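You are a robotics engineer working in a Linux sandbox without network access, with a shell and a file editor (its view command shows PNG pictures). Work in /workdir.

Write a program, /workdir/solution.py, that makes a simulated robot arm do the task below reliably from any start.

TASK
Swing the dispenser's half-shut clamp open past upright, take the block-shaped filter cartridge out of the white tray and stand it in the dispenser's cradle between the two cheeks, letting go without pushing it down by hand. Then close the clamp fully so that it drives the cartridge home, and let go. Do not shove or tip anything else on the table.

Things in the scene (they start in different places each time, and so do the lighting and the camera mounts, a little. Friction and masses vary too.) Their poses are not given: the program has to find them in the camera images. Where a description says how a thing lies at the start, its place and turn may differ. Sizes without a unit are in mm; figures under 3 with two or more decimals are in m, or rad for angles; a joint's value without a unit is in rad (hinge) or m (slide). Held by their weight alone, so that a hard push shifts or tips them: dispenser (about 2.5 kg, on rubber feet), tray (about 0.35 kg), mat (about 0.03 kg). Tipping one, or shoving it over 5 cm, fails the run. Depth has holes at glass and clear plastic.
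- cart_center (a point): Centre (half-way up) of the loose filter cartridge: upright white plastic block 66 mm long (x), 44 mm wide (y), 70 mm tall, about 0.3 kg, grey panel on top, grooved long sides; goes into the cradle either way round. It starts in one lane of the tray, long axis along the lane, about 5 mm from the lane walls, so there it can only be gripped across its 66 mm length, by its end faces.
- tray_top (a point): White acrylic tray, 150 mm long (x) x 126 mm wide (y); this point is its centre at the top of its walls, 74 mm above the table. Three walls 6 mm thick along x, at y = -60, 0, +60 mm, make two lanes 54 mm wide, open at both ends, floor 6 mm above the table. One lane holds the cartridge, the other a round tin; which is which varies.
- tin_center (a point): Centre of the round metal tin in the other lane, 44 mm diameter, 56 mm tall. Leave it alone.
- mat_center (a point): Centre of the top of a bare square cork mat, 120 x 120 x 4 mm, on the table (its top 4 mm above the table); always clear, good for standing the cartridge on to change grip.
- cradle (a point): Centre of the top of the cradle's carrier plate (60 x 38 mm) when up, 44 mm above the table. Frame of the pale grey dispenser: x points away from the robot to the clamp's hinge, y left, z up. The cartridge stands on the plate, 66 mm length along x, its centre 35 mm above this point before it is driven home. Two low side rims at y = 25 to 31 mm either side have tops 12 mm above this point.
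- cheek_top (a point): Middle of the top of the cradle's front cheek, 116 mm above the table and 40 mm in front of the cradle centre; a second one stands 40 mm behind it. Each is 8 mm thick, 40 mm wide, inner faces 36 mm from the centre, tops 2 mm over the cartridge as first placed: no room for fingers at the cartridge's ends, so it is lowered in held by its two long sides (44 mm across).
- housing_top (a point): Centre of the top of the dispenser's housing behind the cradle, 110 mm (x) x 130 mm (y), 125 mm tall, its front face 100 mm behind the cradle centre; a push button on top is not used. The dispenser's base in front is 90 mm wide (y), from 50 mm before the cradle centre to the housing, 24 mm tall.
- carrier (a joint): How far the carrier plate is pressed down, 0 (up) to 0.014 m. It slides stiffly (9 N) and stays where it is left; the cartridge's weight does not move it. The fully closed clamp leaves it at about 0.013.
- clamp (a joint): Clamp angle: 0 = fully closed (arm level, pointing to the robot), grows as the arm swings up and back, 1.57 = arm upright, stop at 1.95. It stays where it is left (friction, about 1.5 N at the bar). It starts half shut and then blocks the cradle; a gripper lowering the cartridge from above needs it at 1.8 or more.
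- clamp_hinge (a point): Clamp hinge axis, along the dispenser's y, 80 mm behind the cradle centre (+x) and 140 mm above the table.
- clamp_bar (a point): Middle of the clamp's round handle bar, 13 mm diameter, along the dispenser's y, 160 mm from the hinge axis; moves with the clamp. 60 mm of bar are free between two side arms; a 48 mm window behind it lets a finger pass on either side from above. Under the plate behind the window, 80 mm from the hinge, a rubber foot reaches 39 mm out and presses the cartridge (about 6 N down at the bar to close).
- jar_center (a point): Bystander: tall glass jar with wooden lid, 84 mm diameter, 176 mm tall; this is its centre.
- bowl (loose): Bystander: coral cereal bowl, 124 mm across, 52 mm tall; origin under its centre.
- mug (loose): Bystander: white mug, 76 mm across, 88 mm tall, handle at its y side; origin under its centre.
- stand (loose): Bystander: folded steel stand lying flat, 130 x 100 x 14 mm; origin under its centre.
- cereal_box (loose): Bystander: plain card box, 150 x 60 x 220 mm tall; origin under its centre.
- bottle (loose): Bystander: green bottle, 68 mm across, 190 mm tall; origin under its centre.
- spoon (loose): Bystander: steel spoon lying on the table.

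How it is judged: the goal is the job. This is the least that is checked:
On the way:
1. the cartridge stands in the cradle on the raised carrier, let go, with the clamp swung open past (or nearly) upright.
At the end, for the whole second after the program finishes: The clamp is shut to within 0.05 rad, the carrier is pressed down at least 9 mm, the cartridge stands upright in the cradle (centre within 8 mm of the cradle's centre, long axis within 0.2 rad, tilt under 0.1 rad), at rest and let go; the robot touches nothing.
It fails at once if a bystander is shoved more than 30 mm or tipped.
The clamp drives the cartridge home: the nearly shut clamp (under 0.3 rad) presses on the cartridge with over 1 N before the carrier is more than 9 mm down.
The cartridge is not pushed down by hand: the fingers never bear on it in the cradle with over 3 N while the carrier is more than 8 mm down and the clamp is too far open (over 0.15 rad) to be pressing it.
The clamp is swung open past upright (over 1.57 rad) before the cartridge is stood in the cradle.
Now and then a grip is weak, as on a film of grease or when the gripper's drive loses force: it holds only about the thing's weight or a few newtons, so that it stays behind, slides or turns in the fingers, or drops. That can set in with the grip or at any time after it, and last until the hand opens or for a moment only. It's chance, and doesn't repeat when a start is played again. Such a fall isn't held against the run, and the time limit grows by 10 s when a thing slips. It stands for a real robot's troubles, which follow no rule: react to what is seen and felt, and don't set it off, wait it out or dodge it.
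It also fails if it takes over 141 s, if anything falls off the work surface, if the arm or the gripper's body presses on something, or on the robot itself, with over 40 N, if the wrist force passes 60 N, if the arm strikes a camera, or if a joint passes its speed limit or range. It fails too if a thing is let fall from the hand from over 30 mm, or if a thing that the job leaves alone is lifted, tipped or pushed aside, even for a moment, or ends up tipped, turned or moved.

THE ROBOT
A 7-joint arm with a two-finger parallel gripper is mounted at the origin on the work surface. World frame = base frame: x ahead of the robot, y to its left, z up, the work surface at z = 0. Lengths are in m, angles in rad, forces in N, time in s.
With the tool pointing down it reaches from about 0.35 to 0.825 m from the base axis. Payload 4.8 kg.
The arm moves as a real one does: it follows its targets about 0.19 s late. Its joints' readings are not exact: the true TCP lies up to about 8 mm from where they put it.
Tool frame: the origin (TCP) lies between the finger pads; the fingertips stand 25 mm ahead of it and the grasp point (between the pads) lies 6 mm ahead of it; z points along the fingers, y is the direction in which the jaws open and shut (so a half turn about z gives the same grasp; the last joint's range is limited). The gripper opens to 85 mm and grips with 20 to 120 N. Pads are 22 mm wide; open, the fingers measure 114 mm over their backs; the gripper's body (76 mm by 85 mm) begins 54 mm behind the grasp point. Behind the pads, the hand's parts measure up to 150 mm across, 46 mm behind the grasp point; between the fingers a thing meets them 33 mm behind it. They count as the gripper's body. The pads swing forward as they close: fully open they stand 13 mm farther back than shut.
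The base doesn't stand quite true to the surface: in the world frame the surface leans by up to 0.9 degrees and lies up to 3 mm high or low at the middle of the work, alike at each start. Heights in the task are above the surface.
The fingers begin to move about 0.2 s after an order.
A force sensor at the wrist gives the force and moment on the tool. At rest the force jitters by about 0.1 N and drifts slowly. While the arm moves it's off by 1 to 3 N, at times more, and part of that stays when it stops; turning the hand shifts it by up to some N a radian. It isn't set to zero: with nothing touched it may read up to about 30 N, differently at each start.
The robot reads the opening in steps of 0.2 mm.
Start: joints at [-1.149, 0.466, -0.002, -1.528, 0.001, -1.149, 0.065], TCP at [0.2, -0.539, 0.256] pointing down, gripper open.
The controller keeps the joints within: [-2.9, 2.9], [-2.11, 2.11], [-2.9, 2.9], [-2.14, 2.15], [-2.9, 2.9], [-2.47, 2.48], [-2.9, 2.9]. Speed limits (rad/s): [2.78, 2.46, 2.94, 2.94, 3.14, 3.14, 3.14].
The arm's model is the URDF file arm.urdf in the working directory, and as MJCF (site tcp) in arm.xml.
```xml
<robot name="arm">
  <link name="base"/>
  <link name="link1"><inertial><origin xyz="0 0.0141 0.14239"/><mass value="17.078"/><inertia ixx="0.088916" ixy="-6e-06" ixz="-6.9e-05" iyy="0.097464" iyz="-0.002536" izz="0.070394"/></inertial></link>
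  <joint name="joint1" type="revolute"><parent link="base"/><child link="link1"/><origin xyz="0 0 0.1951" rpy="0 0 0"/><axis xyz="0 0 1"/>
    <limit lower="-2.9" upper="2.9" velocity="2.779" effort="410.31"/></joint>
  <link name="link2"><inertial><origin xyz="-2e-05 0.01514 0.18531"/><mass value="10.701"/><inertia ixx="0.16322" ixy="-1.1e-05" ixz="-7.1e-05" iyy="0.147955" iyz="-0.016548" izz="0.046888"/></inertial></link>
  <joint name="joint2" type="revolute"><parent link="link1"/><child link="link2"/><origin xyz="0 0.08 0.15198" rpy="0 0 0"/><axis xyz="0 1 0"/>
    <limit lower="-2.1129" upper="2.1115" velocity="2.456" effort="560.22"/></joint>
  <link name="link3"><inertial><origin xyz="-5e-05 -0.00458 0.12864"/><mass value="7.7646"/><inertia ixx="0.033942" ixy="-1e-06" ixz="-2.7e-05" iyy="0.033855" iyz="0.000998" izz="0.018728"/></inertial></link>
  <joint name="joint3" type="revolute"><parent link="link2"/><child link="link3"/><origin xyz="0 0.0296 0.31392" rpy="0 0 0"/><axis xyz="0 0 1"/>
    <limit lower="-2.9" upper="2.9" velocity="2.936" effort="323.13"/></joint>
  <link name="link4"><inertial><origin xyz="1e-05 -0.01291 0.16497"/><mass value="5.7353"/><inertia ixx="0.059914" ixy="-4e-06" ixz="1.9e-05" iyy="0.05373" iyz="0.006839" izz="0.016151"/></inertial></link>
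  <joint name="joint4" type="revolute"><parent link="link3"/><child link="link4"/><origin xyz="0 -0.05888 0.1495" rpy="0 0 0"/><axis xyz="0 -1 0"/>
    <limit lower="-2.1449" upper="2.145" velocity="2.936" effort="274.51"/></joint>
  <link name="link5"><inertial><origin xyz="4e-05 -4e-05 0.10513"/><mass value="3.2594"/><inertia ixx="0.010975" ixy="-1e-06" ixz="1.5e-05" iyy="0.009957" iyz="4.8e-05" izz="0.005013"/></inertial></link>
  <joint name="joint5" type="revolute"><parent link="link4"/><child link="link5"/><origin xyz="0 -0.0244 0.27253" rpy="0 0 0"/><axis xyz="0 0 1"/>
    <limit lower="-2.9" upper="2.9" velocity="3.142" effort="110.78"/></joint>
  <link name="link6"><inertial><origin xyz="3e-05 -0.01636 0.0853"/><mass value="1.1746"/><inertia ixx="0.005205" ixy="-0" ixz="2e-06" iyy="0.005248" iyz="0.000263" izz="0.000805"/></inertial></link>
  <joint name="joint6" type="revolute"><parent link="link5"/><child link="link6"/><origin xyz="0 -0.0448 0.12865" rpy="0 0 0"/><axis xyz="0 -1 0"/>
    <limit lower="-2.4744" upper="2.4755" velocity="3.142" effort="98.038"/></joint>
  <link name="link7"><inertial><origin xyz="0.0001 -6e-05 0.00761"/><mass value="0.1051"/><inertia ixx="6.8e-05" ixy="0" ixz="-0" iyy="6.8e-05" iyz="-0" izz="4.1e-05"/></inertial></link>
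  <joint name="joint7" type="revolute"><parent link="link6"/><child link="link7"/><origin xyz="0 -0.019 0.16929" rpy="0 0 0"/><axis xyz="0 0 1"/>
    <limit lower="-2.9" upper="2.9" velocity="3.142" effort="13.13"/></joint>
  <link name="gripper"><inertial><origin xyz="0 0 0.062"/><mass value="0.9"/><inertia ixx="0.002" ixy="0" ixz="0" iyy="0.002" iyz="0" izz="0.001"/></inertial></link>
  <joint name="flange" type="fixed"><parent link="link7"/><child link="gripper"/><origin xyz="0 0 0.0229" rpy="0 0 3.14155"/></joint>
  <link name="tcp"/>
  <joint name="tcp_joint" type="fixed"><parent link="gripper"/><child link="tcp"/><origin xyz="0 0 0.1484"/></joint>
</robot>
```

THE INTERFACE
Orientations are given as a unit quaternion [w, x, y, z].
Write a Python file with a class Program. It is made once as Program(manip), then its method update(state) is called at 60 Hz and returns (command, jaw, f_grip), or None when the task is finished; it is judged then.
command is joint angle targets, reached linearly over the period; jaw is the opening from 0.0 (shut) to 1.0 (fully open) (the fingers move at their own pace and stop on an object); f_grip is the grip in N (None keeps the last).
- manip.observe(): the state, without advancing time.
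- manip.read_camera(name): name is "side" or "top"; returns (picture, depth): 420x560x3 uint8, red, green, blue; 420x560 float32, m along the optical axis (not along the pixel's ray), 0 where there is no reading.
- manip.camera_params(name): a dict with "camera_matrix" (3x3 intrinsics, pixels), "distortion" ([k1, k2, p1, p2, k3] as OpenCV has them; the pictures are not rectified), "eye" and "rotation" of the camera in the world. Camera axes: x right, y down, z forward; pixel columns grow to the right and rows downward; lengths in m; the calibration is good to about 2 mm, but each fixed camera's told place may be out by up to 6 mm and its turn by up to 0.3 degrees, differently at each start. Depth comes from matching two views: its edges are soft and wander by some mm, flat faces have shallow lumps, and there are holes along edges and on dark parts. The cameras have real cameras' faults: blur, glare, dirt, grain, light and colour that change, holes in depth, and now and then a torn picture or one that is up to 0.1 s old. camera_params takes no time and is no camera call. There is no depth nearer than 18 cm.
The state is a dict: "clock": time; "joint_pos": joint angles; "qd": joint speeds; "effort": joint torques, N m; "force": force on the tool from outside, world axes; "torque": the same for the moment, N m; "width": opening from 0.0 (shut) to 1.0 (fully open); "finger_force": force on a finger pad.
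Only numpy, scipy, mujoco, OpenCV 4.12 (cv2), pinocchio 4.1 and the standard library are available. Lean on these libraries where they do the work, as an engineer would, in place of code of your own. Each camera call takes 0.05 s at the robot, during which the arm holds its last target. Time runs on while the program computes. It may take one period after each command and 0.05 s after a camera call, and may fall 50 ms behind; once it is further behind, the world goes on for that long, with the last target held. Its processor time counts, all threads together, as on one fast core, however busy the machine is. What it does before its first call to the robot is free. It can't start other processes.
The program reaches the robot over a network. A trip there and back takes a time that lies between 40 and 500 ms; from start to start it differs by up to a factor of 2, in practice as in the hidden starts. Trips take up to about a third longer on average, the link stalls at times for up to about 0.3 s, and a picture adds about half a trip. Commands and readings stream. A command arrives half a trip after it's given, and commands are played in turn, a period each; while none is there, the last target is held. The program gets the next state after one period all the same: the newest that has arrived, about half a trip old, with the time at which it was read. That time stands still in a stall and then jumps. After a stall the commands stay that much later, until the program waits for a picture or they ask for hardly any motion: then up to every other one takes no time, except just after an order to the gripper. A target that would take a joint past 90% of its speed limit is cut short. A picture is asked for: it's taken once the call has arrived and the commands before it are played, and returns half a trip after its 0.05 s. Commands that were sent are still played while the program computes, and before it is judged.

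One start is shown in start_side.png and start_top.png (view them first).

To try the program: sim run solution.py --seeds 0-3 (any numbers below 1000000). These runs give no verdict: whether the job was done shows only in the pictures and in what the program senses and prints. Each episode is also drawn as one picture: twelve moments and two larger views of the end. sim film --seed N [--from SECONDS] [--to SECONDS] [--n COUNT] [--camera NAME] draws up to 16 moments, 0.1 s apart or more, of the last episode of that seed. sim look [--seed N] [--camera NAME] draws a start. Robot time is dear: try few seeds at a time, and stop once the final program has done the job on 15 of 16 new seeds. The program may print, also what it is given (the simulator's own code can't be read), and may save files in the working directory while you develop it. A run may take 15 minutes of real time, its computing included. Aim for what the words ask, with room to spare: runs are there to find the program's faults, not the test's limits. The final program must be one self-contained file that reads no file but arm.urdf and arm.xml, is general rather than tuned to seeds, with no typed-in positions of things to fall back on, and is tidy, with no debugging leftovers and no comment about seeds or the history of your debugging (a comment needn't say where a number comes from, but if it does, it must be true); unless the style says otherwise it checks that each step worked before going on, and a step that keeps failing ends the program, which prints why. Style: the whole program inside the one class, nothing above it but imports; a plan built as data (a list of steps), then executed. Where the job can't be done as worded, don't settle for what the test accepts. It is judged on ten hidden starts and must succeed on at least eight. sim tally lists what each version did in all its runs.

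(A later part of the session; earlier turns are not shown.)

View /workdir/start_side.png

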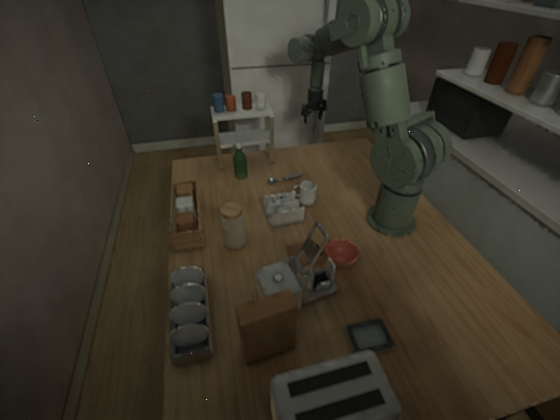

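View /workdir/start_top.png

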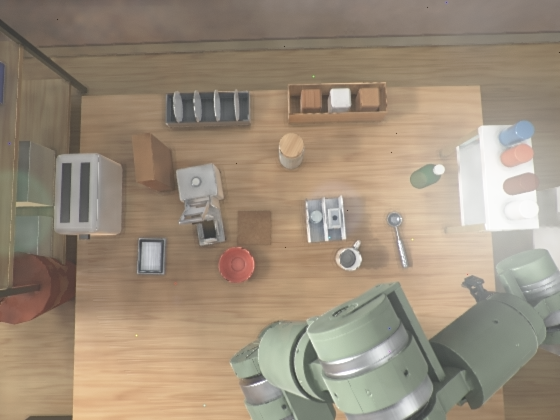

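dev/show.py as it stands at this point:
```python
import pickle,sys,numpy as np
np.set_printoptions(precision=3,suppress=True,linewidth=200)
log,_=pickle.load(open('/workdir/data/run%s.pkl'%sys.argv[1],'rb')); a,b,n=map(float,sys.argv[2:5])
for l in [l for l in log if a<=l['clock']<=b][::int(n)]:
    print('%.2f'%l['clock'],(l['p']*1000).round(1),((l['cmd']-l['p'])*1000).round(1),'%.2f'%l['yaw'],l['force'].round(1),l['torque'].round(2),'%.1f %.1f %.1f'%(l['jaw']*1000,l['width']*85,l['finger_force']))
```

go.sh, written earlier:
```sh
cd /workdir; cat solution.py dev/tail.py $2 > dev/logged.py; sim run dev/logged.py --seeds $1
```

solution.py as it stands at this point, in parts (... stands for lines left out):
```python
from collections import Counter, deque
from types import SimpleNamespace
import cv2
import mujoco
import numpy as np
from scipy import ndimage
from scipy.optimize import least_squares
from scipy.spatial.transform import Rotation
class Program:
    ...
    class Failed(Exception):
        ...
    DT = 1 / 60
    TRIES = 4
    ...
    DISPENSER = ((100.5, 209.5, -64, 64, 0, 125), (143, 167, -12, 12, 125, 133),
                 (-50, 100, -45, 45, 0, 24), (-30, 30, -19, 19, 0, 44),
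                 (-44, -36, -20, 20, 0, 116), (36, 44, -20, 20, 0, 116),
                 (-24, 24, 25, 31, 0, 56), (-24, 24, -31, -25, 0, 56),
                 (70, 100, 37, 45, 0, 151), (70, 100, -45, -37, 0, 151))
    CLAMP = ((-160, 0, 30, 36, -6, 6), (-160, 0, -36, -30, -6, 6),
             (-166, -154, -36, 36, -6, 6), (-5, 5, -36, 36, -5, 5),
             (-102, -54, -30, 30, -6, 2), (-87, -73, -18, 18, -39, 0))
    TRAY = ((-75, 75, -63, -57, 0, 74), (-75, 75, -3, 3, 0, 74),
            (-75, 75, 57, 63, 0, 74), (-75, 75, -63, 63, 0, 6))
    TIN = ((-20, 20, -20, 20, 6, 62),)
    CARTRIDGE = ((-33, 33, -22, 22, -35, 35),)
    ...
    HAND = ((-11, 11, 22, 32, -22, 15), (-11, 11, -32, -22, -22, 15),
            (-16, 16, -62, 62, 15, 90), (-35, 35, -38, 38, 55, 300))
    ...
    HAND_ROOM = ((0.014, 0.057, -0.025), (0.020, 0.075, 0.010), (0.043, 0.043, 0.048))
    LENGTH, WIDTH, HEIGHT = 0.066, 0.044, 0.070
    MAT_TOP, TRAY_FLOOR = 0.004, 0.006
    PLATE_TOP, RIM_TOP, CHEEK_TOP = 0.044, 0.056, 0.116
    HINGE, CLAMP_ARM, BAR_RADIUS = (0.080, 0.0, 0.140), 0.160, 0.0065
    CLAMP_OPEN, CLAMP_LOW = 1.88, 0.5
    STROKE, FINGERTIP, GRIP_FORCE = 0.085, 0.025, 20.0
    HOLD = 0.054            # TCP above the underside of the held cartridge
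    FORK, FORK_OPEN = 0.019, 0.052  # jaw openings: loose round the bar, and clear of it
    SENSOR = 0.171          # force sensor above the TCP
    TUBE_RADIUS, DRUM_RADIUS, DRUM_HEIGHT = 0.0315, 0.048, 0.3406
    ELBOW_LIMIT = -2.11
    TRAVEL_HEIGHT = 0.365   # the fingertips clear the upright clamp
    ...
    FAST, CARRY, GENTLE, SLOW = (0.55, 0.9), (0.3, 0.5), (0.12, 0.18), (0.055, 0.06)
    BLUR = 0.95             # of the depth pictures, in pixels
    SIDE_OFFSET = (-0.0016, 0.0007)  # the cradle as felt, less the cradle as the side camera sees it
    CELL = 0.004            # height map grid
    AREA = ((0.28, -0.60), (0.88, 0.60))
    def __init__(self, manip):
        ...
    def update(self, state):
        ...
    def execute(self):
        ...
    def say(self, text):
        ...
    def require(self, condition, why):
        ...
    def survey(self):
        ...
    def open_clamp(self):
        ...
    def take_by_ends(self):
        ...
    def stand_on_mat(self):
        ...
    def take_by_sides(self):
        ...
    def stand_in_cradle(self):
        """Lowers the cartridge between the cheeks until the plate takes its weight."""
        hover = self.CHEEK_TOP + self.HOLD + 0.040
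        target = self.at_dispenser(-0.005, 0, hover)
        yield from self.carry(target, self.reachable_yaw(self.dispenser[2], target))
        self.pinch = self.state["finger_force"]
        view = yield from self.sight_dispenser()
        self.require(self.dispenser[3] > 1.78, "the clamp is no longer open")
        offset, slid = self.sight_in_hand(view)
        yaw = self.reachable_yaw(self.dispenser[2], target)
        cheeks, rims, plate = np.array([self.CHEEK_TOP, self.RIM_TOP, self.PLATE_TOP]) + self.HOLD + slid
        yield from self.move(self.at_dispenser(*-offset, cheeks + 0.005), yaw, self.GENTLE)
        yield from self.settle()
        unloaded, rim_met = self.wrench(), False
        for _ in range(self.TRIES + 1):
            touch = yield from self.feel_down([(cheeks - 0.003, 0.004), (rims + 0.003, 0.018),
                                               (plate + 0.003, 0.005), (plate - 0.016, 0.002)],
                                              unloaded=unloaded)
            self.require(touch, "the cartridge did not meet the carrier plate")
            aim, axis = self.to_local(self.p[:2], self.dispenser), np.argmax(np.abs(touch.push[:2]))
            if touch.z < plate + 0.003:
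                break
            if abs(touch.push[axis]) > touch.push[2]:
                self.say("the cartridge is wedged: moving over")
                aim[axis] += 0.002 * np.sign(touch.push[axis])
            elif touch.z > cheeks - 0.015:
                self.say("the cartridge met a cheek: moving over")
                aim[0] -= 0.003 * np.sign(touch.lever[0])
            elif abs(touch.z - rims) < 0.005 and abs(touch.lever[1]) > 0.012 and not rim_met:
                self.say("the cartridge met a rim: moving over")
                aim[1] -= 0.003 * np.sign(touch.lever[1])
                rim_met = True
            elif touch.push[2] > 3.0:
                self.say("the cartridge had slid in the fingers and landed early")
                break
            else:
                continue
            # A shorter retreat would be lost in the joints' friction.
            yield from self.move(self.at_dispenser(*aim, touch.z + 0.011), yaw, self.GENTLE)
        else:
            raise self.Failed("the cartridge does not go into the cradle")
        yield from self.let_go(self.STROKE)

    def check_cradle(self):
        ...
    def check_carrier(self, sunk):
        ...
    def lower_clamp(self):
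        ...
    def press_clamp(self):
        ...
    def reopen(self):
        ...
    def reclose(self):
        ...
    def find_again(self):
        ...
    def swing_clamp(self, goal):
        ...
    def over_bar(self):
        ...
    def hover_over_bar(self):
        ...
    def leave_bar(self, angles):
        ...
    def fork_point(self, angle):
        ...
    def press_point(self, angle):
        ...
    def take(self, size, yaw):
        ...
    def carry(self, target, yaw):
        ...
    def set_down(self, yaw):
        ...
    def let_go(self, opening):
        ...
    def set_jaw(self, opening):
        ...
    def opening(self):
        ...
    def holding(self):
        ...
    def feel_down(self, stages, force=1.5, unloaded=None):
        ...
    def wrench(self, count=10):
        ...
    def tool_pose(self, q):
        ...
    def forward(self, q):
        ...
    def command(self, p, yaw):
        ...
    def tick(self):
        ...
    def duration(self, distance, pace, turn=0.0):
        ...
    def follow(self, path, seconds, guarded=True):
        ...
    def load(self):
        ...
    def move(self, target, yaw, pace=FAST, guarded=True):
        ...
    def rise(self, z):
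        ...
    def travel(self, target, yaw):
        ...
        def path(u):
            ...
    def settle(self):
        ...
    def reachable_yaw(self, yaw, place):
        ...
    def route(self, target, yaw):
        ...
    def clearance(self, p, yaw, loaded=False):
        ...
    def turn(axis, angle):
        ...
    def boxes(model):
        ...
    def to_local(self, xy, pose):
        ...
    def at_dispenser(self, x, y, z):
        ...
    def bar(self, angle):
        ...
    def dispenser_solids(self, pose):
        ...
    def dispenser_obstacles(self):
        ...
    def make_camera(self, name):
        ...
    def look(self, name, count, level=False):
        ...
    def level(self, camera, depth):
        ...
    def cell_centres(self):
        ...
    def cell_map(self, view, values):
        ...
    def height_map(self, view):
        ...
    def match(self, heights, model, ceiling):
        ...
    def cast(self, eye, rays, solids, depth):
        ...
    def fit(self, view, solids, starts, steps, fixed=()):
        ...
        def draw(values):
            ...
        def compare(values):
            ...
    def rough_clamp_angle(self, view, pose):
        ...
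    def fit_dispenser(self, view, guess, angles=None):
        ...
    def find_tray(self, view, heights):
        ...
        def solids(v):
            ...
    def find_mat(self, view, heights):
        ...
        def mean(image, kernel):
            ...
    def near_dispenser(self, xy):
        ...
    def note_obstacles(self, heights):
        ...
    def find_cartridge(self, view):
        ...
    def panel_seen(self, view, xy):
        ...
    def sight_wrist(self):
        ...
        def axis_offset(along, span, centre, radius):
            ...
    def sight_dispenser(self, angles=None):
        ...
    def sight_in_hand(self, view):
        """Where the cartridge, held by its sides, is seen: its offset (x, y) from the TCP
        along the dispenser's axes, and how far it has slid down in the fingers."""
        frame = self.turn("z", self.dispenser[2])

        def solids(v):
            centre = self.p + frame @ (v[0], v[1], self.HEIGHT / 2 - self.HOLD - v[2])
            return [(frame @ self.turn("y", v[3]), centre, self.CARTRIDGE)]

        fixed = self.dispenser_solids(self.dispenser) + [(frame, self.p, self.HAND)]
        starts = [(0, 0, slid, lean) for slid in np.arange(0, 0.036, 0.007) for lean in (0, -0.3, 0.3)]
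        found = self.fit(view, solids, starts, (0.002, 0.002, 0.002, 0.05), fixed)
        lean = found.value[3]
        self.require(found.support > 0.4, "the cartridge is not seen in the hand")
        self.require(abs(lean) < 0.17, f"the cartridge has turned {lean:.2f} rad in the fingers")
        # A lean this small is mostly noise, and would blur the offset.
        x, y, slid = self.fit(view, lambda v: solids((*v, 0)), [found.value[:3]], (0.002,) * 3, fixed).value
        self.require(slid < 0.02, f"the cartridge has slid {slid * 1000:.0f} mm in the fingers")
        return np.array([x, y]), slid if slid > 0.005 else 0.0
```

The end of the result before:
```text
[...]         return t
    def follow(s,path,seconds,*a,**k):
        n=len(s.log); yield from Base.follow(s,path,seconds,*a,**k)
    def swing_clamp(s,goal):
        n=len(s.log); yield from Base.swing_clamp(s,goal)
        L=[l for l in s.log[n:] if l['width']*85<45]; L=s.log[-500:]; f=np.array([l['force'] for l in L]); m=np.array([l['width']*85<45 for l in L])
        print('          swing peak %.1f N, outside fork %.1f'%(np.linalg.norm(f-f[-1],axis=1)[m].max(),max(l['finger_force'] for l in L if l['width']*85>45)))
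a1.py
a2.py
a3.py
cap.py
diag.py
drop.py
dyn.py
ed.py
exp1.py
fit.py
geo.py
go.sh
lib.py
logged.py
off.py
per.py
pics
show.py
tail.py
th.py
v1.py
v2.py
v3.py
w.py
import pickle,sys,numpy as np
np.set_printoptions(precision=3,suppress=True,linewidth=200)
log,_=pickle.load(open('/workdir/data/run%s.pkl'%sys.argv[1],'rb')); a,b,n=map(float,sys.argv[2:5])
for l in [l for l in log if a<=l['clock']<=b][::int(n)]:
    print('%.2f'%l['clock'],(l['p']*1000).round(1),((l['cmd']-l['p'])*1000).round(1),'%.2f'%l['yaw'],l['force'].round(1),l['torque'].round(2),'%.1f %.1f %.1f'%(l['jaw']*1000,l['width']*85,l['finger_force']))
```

```bash
cd /workdir && bash dev/go.sh 100,102 2>&1; sim tally | tail -2
```

```text
seed 100: ran (89.81 s, 1.1 s of it while the program computed)
  peaks (forces smoothed over 0.04 s; joint_speed as a share of its limit): {'wrist_N': 27.88, 'joint_speed': 0.57}
  printed:
              fit [ 0.4687 -0.2735 -0.2306  1.1262] 0.96
              fit [ 0.4738 -0.2679 -0.2188  1.1482] 0.94
              fit [ 0.517   0.1323  0.3428 -0.0095  0.03    0.0003] 0.94
       0.0 s  survey: done
              shift [ 5.4667 -0.5632 -2.4239]
              shift [ 6.0576  1.699  -1.1084]
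              fit [ 0.4735 -0.2681 -0.2211  1.9182] 0.93
              swing peak 3.2 N, outside fork 0.0
      15.3 s  open clamp: done
              shift [ 2.0832  1.8004 -2.1314]
      23.2 s  take by the ends: done
              touch 38.8 z=58.3 [-7. 10.] [-3.2 -4.4 23.7] beyond 0.1
      39.4 s  stand on mat: done
      44.4 s  take by the sides: done
              shift [ 5.5272 -0.8498 -0.4913]
              fit [ 0.4739 -0.2681 -0.2163  1.893 ] 0.96
              fit [0.0009 0.0052 0.0004 0.0511] 0.86
              fit [ 0.0019  0.0053 -0.0001] 0.85
              touch 57.5 z=111.4 [ -1. -24.] [-3.2  4.4 30.5] beyond 0.7
      57.5 s  the cartridge met a rim: moving over
              touch 58.7 z=110.7 [ -1. -23.] [-2.9  4.2 30.1] beyond 0.0
      58.7 s  the cartridge had slid in the fingers and landed early
      59.5 s  stand in cradle: done
              shift [ 6.4513  1.5643 -0.83  ]
              fit [ 0.4739 -0.2683 -0.2198  1.896 ] 0.93
              fit [-0.0008 -0.0052] 0.96
      65.9 s  check cradle: done
              shift [ 6.7124 -0.7359 -3.0444]
              fit [ 0.4738 -0.268  -0.2171  0.4944] 0.94
              swing peak 3.0 N, outside fork 0.0
      74.9 s  lower clamp: done
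              touch 84.8 z=170.5 [ 8. -5.] [-5.6  1.8 21.8] beyond 0.3
              shift [ 5.0523 -1.3403 -2.1625]
              fit [ 0.4737 -0.2687 -0.2122 -0.0171] 0.93
      88.2 s  clamp angle: felt -0.006 rad, seen -0.028 rad
      88.2 s  press clamp: done
      88.2 s  finished: the clamp is shut on the cartridge
    id 370199
seed 102: ran (96.04 s, 1.02 s of it while the program computed)
  peaks (forces smoothed over 0.04 s; joint_speed as a share of its limit): {'wrist_N': 26.41, 'joint_speed': 0.57}
  printed:
              fit [ 0.4578 -0.1382 -0.1009  1.1844] 0.94
              fit [ 0.4542 -0.1497 -0.102   1.1682] 0.92
              fit [ 0.5102  0.2844 -0.1607  0.0008 -0.0294 -0.0059] 0.94
       0.0 s  survey: done
              shift [ 2.6766 -3.5966 -2.2495]
              shift [ 1.7122 -3.9434 -1.1931]
              fit [ 0.454  -0.1502 -0.0999  1.8796] 0.95
              swing peak 3.5 N, outside fork 0.0
      16.6 s  open clamp: done
              shift [ 0.1601 -3.2053 -1.8601]
      25.3 s  take by the ends: done
              touch 40.6 z=59.5 [26. -2.] [-5.1  3.1 24.8] beyond 0.2
      41.3 s  stand on mat: done
      46.5 s  take by the sides: done
              shift [ 5.7393 -3.7138 -2.9545]
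              fit [ 0.4533 -0.1505 -0.095   1.8767] 0.95
              fit [ 0.0002 -0.0023 -0.0023  0.0039] 0.78
              fit [ 0.0002 -0.0022 -0.0023] 0.77
              touch 63.7 z=97.1 [-25.   5.] [-2.4  0.9  8.8] beyond 0.5
      64.6 s  stand in cradle: done
              shift [ 2.0692 -3.9105 -2.0517]
              fit [ 0.4535 -0.1505 -0.0903  1.8798] 0.92
              fit [ 0.0011 -0.0012] 0.96
      71.3 s  check cradle: done
              shift [ 4.5437 -4.5028 -2.6479]
              fit [ 0.4539 -0.1508 -0.0888  0.5088] 0.91
              swing peak 3.2 N, outside fork 0.0
      80.7 s  lower clamp: done
              touch 90.7 z=170.8 [9. 6.] [-6.4 -2.4 25.8] beyond 0.5
              shift [ 2.3651 -4.455  -3.6326]
              fit [ 0.4539 -0.1501 -0.0975 -0.007 ] 0.92
      94.4 s  clamp angle: felt -0.004 rad, seen 0.001 rad
      94.4 s  press clamp: done
      94.4 s  finished: the clamp is shut on the cartridge
    id 353089
seed 100 drawn, picture: /workdir/pics/film_41_100.png
seed 102 drawn, picture: /workdir/pics/film_41_102.png
2 run
version 11, solution.py as it stands: 4 runs, on seeds 100-103; peak wrist force 43 N, highest fall 7 mm, largest shift of a thing to be left alone 0 mm
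version 12, dev/logged.py: 2 runs, on seeds 100,102; peak wrist force 28 N, highest fall 6 mm, largest shift of a thing to be left alone 0 mm
```

```bash
cd /workdir && python dev/show.py 370199 49 60 12; for f in $(ls -tr /tmp/bash_jobs.*/*/stdout); do grep -q "take by the sides: done" $f && grep -q "fit \[" $f && awk '/^seed [0-9]+: /{s=$2} /take by the sides: done/{on=1;print "== " s} on&&!/take by the sides/{print} /check cradle/{on=0}' $f; done | grep -v "shift\|stand in cradle: done\|check cradle" | tail -220
```

```text
49.00 [ 470.4 -268.9  211.3] [ 0.  -0.2 -1.3] -0.23 [ 12.9 -13.3  -9.5] [-0.11 -0.19  0.16] 0.0 43.6 22.1
49.21 [ 470.4 -268.9  211.3] [-0.2 -0.9 -9.1] -0.23 [ 13.  -13.3  -9.5] [-0.1  -0.19  0.14] 0.0 43.6 22.1
49.40 [ 470.3 -268.9  211.1] [ -0.6  -1.9 -20.9] -0.22 [ 13.2 -13.4  -9.3] [-0.12 -0.19  0.14] 0.0 43.6 22.1
49.60 [ 473.  -270.9  207.6] [ -3.6  -0.9 -27.8] -0.22 [ 12.3 -13.4  -9. ] [-0.11 -0.19  0.16] 0.0 43.6 22.1
49.80 [ 471.5 -271.4  194.9] [ -2.2  -0.7 -19.7] -0.22 [ 12.8 -13.5  -9.8] [-0.11 -0.18  0.14] 0.0 43.6 22.1
50.01 [ 469.3 -271.4  181.6] [-0.1 -0.7 -6.6] -0.22 [ 12.8 -13.5  -9.3] [-0.12 -0.17  0.16] 0.0 43.6 22.1
50.21 [ 469.1 -271.9  175.8] [ 0.1 -0.3 -0.8] -0.22 [ 13.1 -13.2  -9.8] [-0.12 -0.18  0.17] 0.0 43.6 22.1
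50.40 [ 469.3 -272.3  175.3] [-0.1  0.1 -0.3] -0.22 [ 12.9 -13.7  -9.5] [-0.12 -0.19  0.16] 0.0 43.6 22.1
50.60 [ 469.3 -272.4  175.2] [-0.   0.3 -0.3] -0.22 [ 13.  -13.4  -9.5] [-0.12 -0.2   0.15] 0.0 43.6 22.1
50.80 [ 469.3 -272.4  175.2] [ 0.   0.3 -0.9] -0.22 [ 13.  -13.7  -9.6] [-0.1  -0.17  0.14] 0.0 43.6 22.1
51.00 [ 469.3 -272.4  175.2] [ 0.   0.3 -1.7] -0.22 [ 13.  -13.6  -9.6] [-0.11 -0.19  0.15] 0.0 43.6 22.1
51.21 [ 469.4 -272.5  175. ] [-0.1  0.3 -2.4] -0.22 [ 13.  -13.7  -9.6] [-0.12 -0.19  0.14] 0.0 43.6 22.1
51.40 [ 469.3 -272.4  173.9] [ 0.   0.2 -2.1] -0.22 [ 12.8 -13.2  -9.6] [-0.1  -0.18  0.16] 0.0 43.6 22.1
51.60 [ 469.2 -272.3  172.7] [ 0.1  0.2 -1.7] -0.22 [ 13.  -13.6  -9.4] [-0.1  -0.17  0.16] 0.0 43.6 22.1
51.80 [ 469.2 -272.4  172.1] [ 0.   0.2 -1.9] -0.22 [ 13.  -13.3  -9.3] [-0.12 -0.19  0.14] 0.0 43.6 22.1
52.00 [ 469.3 -272.4  171.4] [ 0.   0.2 -1.9] -0.22 [ 13.1 -13.5  -9.4] [-0.11 -0.2   0.15] 0.0 43.6 22.1
52.20 [ 469.2 -272.4  170.5] [ 0.1  0.2 -1.9] -0.22 [ 12.8 -13.7  -9.5] [-0.11 -0.19  0.16] 0.0 43.6 22.1
52.41 [ 469.2 -272.4  169.7] [ 0.   0.2 -1.8] -0.22 [ 12.7 -13.5  -9.4] [-0.12 -0.18  0.16] 0.0 43.6 22.1
52.60 [ 469.2 -272.4  168.9] [ 0.   0.2 -1.9] -0.22 [ 12.9 -13.5  -9.4] [-0.12 -0.16  0.16] 0.0 43.6 22.1
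52.80 [ 469.2 -272.3  168.1] [ 0.   0.2 -2.3] -0.22 [ 12.9 -13.5  -9.5] [-0.1  -0.18  0.16] 0.0 43.6 22.1
53.00 [ 469.1 -272.6  167.3] [ 0.2  0.5 -3.4] -0.22 [ 12.9 -13.5  -9.6] [-0.09 -0.18  0.16] 0.0 43.6 22.1
53.20 [ 469.2 -272.5  166.3] [ 0.1  0.3 -5.2] -0.22 [ 13.  -13.5  -9.5] [-0.1  -0.19  0.15] 0.0 43.6 22.1
53.40 [ 469.2 -272.3  164.5] [ 0.1  0.2 -6.9] -0.22 [ 12.7 -13.5  -9.5] [-0.11 -0.18  0.16] 0.0 43.6 22.1
53.61 [ 469.2 -272.3  161.8] [ 0.1  0.1 -7.7] -0.22 [ 12.9 -13.6  -9.4] [-0.12 -0.18  0.17] 0.0 43.6 22.1
53.81 [ 469.2 -272.3  158.5] [ 0.1  0.1 -8. ] -0.22 [ 13.  -13.4  -9.3] [-0.13 -0.18  0.15] 0.0 43.6 22.1
54.00 [ 469.2 -272.2  155. ] [ 0.1  0.1 -8.1] -0.22 [ 13.4 -13.8  -9.4] [-0.12 -0.18  0.14] 0.0 43.6 22.1
54.21 [ 469.2 -272.2  151.3] [ 0.1  0.  -8. ] -0.22 [ 12.9 -13.3  -9.5] [-0.12 -0.19  0.16] 0.0 43.6 22.1
54.40 [ 469.2 -272.2  147.9] [ 0.1  0.  -8.2] -0.22 [ 12.9 -13.6  -9.7] [-0.12 -0.2   0.15] 0.0 43.6 22.1
54.60 [ 469.2 -272.2  144.3] [ 0.  -0.  -8.2] -0.22 [ 13.  -13.5  -9.5] [-0.09 -0.17  0.15] 0.0 43.6 22.1
54.80 [ 469.2 -272.1  140.7] [ 0.  -0.  -8.2] -0.22 [ 13.1 -13.6  -9.4] [-0.12 -0.18  0.16] 0.0 43.6 22.1
55.00 [ 469.3 -272.1  137.1] [ 0.  -0.1 -8.2] -0.22 [ 12.8 -13.6  -9.3] [-0.1  -0.18  0.16] 0.0 43.6 22.1
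55.21 [ 469.3 -272.1  133.3] [ 0.  -0.1 -8.1] -0.22 [ 13.  -13.9  -9.3] [-0.11 -0.2   0.17] 0.0 43.6 22.1
55.40 [ 469.3 -272.1  129.9] [-0.  -0.1 -8.2] -0.22 [ 12.7 -13.7  -9.8] [-0.11 -0.19  0.15] 0.0 43.6 22.1
55.60 [ 469.3 -272.   126.3] [-0.  -0.1 -8.2] -0.22 [ 12.8 -13.3  -9.8] [-0.12 -0.19  0.15] 0.0 43.6 22.1
55.81 [ 469.3 -272.   122.5] [-0.  -0.2 -8.1] -0.22 [ 13.1 -13.7  -9.8] [-0.11 -0.18  0.16] 0.0 43.6 22.1
56.00 [ 469.3 -272.   119.1] [-0.  -0.2 -6.1] -0.22 [ 13.  -13.4  -9.4] [-0.13 -0.19  0.16] 0.0 43.6 22.1
56.20 [ 469.3 -271.9  115.5] [-0.1 -0.2 -3.1] -0.22 [ 12.7 -13.7  -9.6] [-0.12 -0.19  0.16] 0.0 43.6 22.1
56.41 [ 469.  -272.1  112.8] [ 0.3 -0.  -1.4] -0.22 [ 13.  -13.6  -9.6] [-0.12 -0.18  0.15] 0.0 43.6 22.1
56.61 [ 469.4 -272.4  112.7] [-0.1  0.2 -2.3] -0.22 [ 12.8 -13.4  -9.4] [-0.1  -0.19  0.15] 0.0 43.6 22.1
56.80 [ 469.9 -272.6  112.4] [-0.6  0.4 -3. ] -0.22 [ 13.  -13.4  -9.4] [-0.11 -0.19  0.16] 0.0 43.6 22.1
57.00 [ 469.4 -272.4  110.9] [-0.2  0.2  2.4] -0.22 [ 13.3 -12.1  14.6] [-0.33 -0.12  0.15] 0.0 43.6 24.8
57.20 [ 469.6 -272.4  110.7] [-0.3  0.3  2.3] -0.22 [10.4 -8.6 21. ] [0.31 0.55 0.09] 0.0 43.6 25.5
57.41 [ 469.6 -272.5  110.7] [-0.3  0.3  1.2] -0.22 [10.7 -8.6 20.9] [0.32 0.49 0.09] 0.0 43.6 25.6
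57.60 [ 469.6 -272.5  110.7] [-0.3  0.4  1.7] -0.22 [10.8 -8.5 21. ] [0.32 0.49 0.09] 0.0 43.6 25.6
57.80 [ 469.6 -272.5  110.7] [0.  1.9 7. ] -0.22 [10.8 -8.7 20.9] [0.32 0.46 0.06] 0.0 43.6 25.6
58.00 [ 469.6 -272.5  110.7] [ 0.3  3.2 11.4] -0.22 [10.8 -8.6 20.8] [0.32 0.49 0.09] 0.0 43.6 25.6
58.20 [ 469.  -272.2  111.3] [0.9 2.9 1.4] -0.22 [ 15.1 -14.9  -5.8] [-0.39 -0.6   0.21] 0.0 43.6 22.5
58.41 [ 468.2 -270.   116.3] [ 1.7  0.8 -3.9] -0.22 [ 18.7 -15.6 -12.5] [-0.6  -1.41  0.06] 0.0 43.6 21.9
58.60 [ 469.2 -269.8  116.5] [ 0.8  0.6 -5.3] -0.22 [ 12.8 -13.5  -9.4] [-0.1  -0.18  0.17] 0.0 43.6 22.3
58.81 [ 470.4 -269.8  113.5] [-0.4  0.6 -2.3] -0.22 [ 12.9 -13.4  -9.7] [-0.11 -0.19  0.15] 85.0 43.6 22.3
59.00 [ 469.7 -269.3  111.6] [ 0.3  0.  -0.4] -0.22 [ 13.1 -13.5  -9.7] [-0.09 -0.17  0.14] 85.0 43.6 22.3
59.20 [ 469.7 -269.3  111.3] [ 0.2  0.  -0.1] -0.22 [ 13.1 -13.6  -6.2] [-0.1  -0.17  0.17] 85.0 48.3 0.0
59.41 [ 469.8 -269.3  111.3] [ 0.1  0.1 -0.1] -0.22 [ 13.2 -13.5  -6.4] [-0.11 -0.19  0.15] 85.0 77.7 0.0
59.60 [ 469.8 -269.3  111.3] [0.1 0.1 0.6] -0.22 [ 13.2 -13.6  -6.3] [-0.11 -0.18  0.16] 85.0 85.0 0.0
59.81 [ 469.8 -269.3  111.3] [0.1 0.1 6.4] -0.22 [ 13.1 -13.6  -6.4] [-0.12 -0.19  0.14] 85.0 85.0 0.0
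```

```bash
ls /tmp/bash_jobs.*/ | wc -l; grep -l "stand in cradle" /tmp/bash_jobs.*/*/stdout | wc -l; ls -la /workdir /workdir/data | head -70
```

```text
1
0
/workdir:
total 580
drwxr-xr-x  5 agent agent   4096 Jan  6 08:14 .
drwxr-xr-x 23 root  root    4096 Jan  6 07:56 ..
-rw-r--r--  1 agent agent   3493 Jan  1  1970 arm.urdf
-rw-r--r--  1 agent agent   2423 Jan  1  1970 arm.xml
drwxr-xr-x  2 agent agent   4096 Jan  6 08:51 data
drwxr-xr-x  3 agent agent   4096 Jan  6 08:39 dev
drwxr-xr-x  2 agent agent   4096 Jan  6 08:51 pics
-rw-r--r--  1 agent agent  48636 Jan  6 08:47 solution.py
-rw-r--r--  1 agent agent 243300 Jan  1  1970 start_side.png
-rw-r--r--  1 agent agent 266394 Jan  1  1970 start_top.png

/workdir/data:
total 182860
drwxr-xr-x 2 agent agent     4096 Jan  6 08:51 .
drwxr-xr-x 5 agent agent     4096 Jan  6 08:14 ..
-rw-r--r-- 1 agent agent 16466308 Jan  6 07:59 cap0.pkl
-rw-r--r-- 1 agent agent 16466308 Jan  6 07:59 cap1.pkl
-rw-r--r-- 1 agent agent 16466308 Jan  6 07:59 cap2.pkl
-rw-r--r-- 1 agent agent 16466308 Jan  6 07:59 cap3.pkl
-rw-r--r-- 1 agent agent 16466308 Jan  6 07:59 cap4.pkl
-rw-r--r-- 1 agent agent 16466308 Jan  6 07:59 cap5.pkl
-rw-r--r-- 1 agent agent 16466308 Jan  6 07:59 cap6.pkl
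-rw-r--r-- 1 agent agent 16466308 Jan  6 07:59 cap7.pkl
-rw-r--r-- 1 agent agent 27504922 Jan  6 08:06 exp1.pkl
-rw-r--r-- 1 agent agent  3177620 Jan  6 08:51 run353089.pkl
-rw-r--r-- 1 agent agent  4227437 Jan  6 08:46 run354042.pkl
-rw-r--r-- 1 agent agent  3373858 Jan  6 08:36 run363797.pkl
-rw-r--r-- 1 agent agent  3019375 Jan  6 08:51 run370199.pkl
-rw-r--r-- 1 agent agent  3223931 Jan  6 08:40 run374849.pkl
-rw-r--r-- 1 agent agent  3319681 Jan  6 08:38 run375546.pkl
-rw-r--r-- 1 agent agent  4450206 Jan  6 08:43 run376673.pkl
-rw-r--r-- 1 agent agent  3161858 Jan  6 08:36 run381024.pkl
```

```bash
cd /workdir && python - <<'E'
s=open('solution.py').read()
def rep(a,b):
    global s
    assert s.count(a)==1,(a,s.count(a))
    s=s.replace(a,b)
rep("""            if touch.z < plate + 0.003:
                break
""","""            if touch.z < plate + 0.003:
                break
            rigid = touch.push[2] > 15.0  # the carrier would have given way
            like_rim = abs(touch.z - rims) < 0.005 and abs(touch.lever[1]) > 0.012
""")
rep("""            elif abs(touch.z - rims) < 0.005 and abs(touch.lever[1]) > 0.012 and not rim_met:
""","""            elif rigid or (like_rim and not rim_met):
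""")
rep("""touch.z + 0.011), yaw, self.GENTLE)
""","""touch.z + 0.011), yaw, self.GENTLE)
            yield from self.settle()
""")
rep("""        return np.array([x, y]), slid if slid > 0.005 else 0.0""",
"""        # The jaws centre the cartridge in y, where the camera's depth is as unsure as the hand's place.
        return np.array([x, y / 2]), slid if slid > 0.005 else 0.0""")
open('solution.py','w').write(s)
E
cat > dev/bias.py <<'E'

B2=Program
class Program(B2):
    def sight_in_hand(s,view):
        o,sl=B2.sight_in_hand(s,view)
        return o+np.array([0.0,0.006]),sl
E
sed -n 780,790p solution.py; bash dev/go.sh 100 dev/bias.py | sed -n '/by the sides/,$p'
cat > dev/bias.py <<'E'

B2=Program
class Program(B2):
    def sight_in_hand(s,view):
        o,sl=B2.sight_in_hand(s,view)
        return o+np.array([0.005,-0.005]),sl
E
bash dev/go.sh 102 dev/bias.py | sed -n '/by the sides/,$p'; sim tally | tail -2
```

```text
        """The centre of the bare brown square that stands 4 mm above the table around it."""
        red, _, blue = np.moveaxis(view.pictures.mean(axis=0), -1, 0)
        warmth = self.cell_map(view, (red - blue) / (red + blue + 1))
        grey = warmth < 0.5 * np.nanmedian(warmth)
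        known = np.isfinite(heights)
        smooth = cv2.blur(np.where(known, heights, 0), (3, 3)) / np.maximum(cv2.blur(known * 1.0, (3, 3)), 0.1)
        flat = known & (smooth < 2.4 * self.MAT_TOP)
        values = np.where(flat, np.minimum(smooth, 1.5 * self.MAT_TOP), 0)
        offsets = (np.moveaxis(np.indices((61, 61)), 0, -1) - 30) * self.CELL

        def mean(image, kernel):
      44.6 s  take by the sides: done
              shift [ 6.5561 -1.0081 -1.1569]
              fit [ 0.4744 -0.2685 -0.2172  1.9083] 0.95
              fit [0.0012 0.0047 0.0002 0.0146] 0.81
              fit [ 0.0014  0.0048 -0.0003] 0.82
              touch 57.7 z=110.9 [  2. -21.] [-7.6  4.9 32. ] beyond 0.3
      57.7 s  the cartridge met a rim: moving over
              touch 63.4 z=110.9 [  6. -23.] [-9.7  3.9 24.6] beyond 0.4
      63.4 s  the cartridge met a rim: moving over
              touch 71.5 z=99.2 [-8. 13.] [ 8.9 -1.4 13.7] beyond 0.7
      72.2 s  stand in cradle: done
              shift [ 7.4631  1.4108 -1.7007]
              fit [ 0.475  -0.27   -0.2056  1.8995] 0.93
              fit [ 0.0003 -0.0007] 0.96
      78.5 s  check cradle: done
              shift [ 6.696  -0.7464 -2.1908]
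              fit [ 0.4748 -0.2694 -0.2098  0.4688] 0.93
              swing peak 3.0 N, outside fork 0.0
      87.5 s  lower clamp: done
              touch 96.8 z=171.5 [10. -5.] [-7.6  2.5 21.7] beyond 0.3
              shift [ 4.5114 -1.9495 -1.3601]
              fit [ 0.4748 -0.2695 -0.2104 -0.0393] 0.93
     100.4 s  clamp angle: felt -0.000 rad, seen -0.050 rad
     100.4 s  press clamp: done
     100.4 s  finished: the clamp is shut on the cartridge
    id 370199
seed 100 drawn, picture: /workdir/pics/film_42_100.png
1 run
      46.7 s  take by the sides: done
              shift [ 5.9388 -2.4973 -2.3224]
              fit [ 0.4537 -0.1499 -0.1024  1.8812] 0.94
              fit [-0.     -0.0013 -0.0023 -0.032 ] 0.8
              fit [ 0.     -0.0025 -0.0024] 0.81
              touch 55.5 z=169.6 [-32.   0.] [ 0.5  1.  14.1] beyond 0.8
      55.5 s  the cartridge met a cheek: moving over
              touch 61.0 z=169.0 [-33.  -0.] [ 1.2  0.9 14.7] beyond 1.0
      61.0 s  the cartridge met a cheek: moving over
              touch 71.0 z=109.6 [12. 21.] [-10.1   0.1  32. ] beyond 0.8
      71.0 s  the cartridge met a rim: moving over
              touch 80.3 z=97.4 [-24.   6.] [ 5.9 -3.5 12.2] beyond 0.9
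      81.1 s  stand in cradle: done
              shift [ 1.2227 -3.5715 -1.588 ]
              fit [ 0.4552 -0.1522 -0.0815  1.8668] 0.91
              fit [ 0.0033 -0.0023] 0.96
      87.7 s  check cradle: done
              shift [ 3.6132 -4.4413 -2.0273]
              fit [ 0.455  -0.1518 -0.0848  0.5527] 0.9
              swing peak 3.3 N, outside fork 0.0
      97.2 s  lower clamp: done
              touch 107.1 z=171.3 [10. -1.] [-7.   1.7 25.8] beyond 0.5
              shift [ 2.495  -3.9857 -2.9707]
              fit [ 0.4548 -0.1513 -0.0859 -0.0085] 0.91
     110.8 s  clamp angle: felt -0.001 rad, seen -0.000 rad
     110.8 s  press clamp: done
     110.8 s  finished: the clamp is shut on the cartridge
    id 353089
seed 102 drawn, picture: /workdir/pics/film_43_102.png
1 run
version 14, dev/logged.py: 1 runs, on seeds 102; peak wrist force 30 N, highest fall 0 mm, largest shift of a thing to be left alone 0 mm
The program as it stands hasn't run.
```

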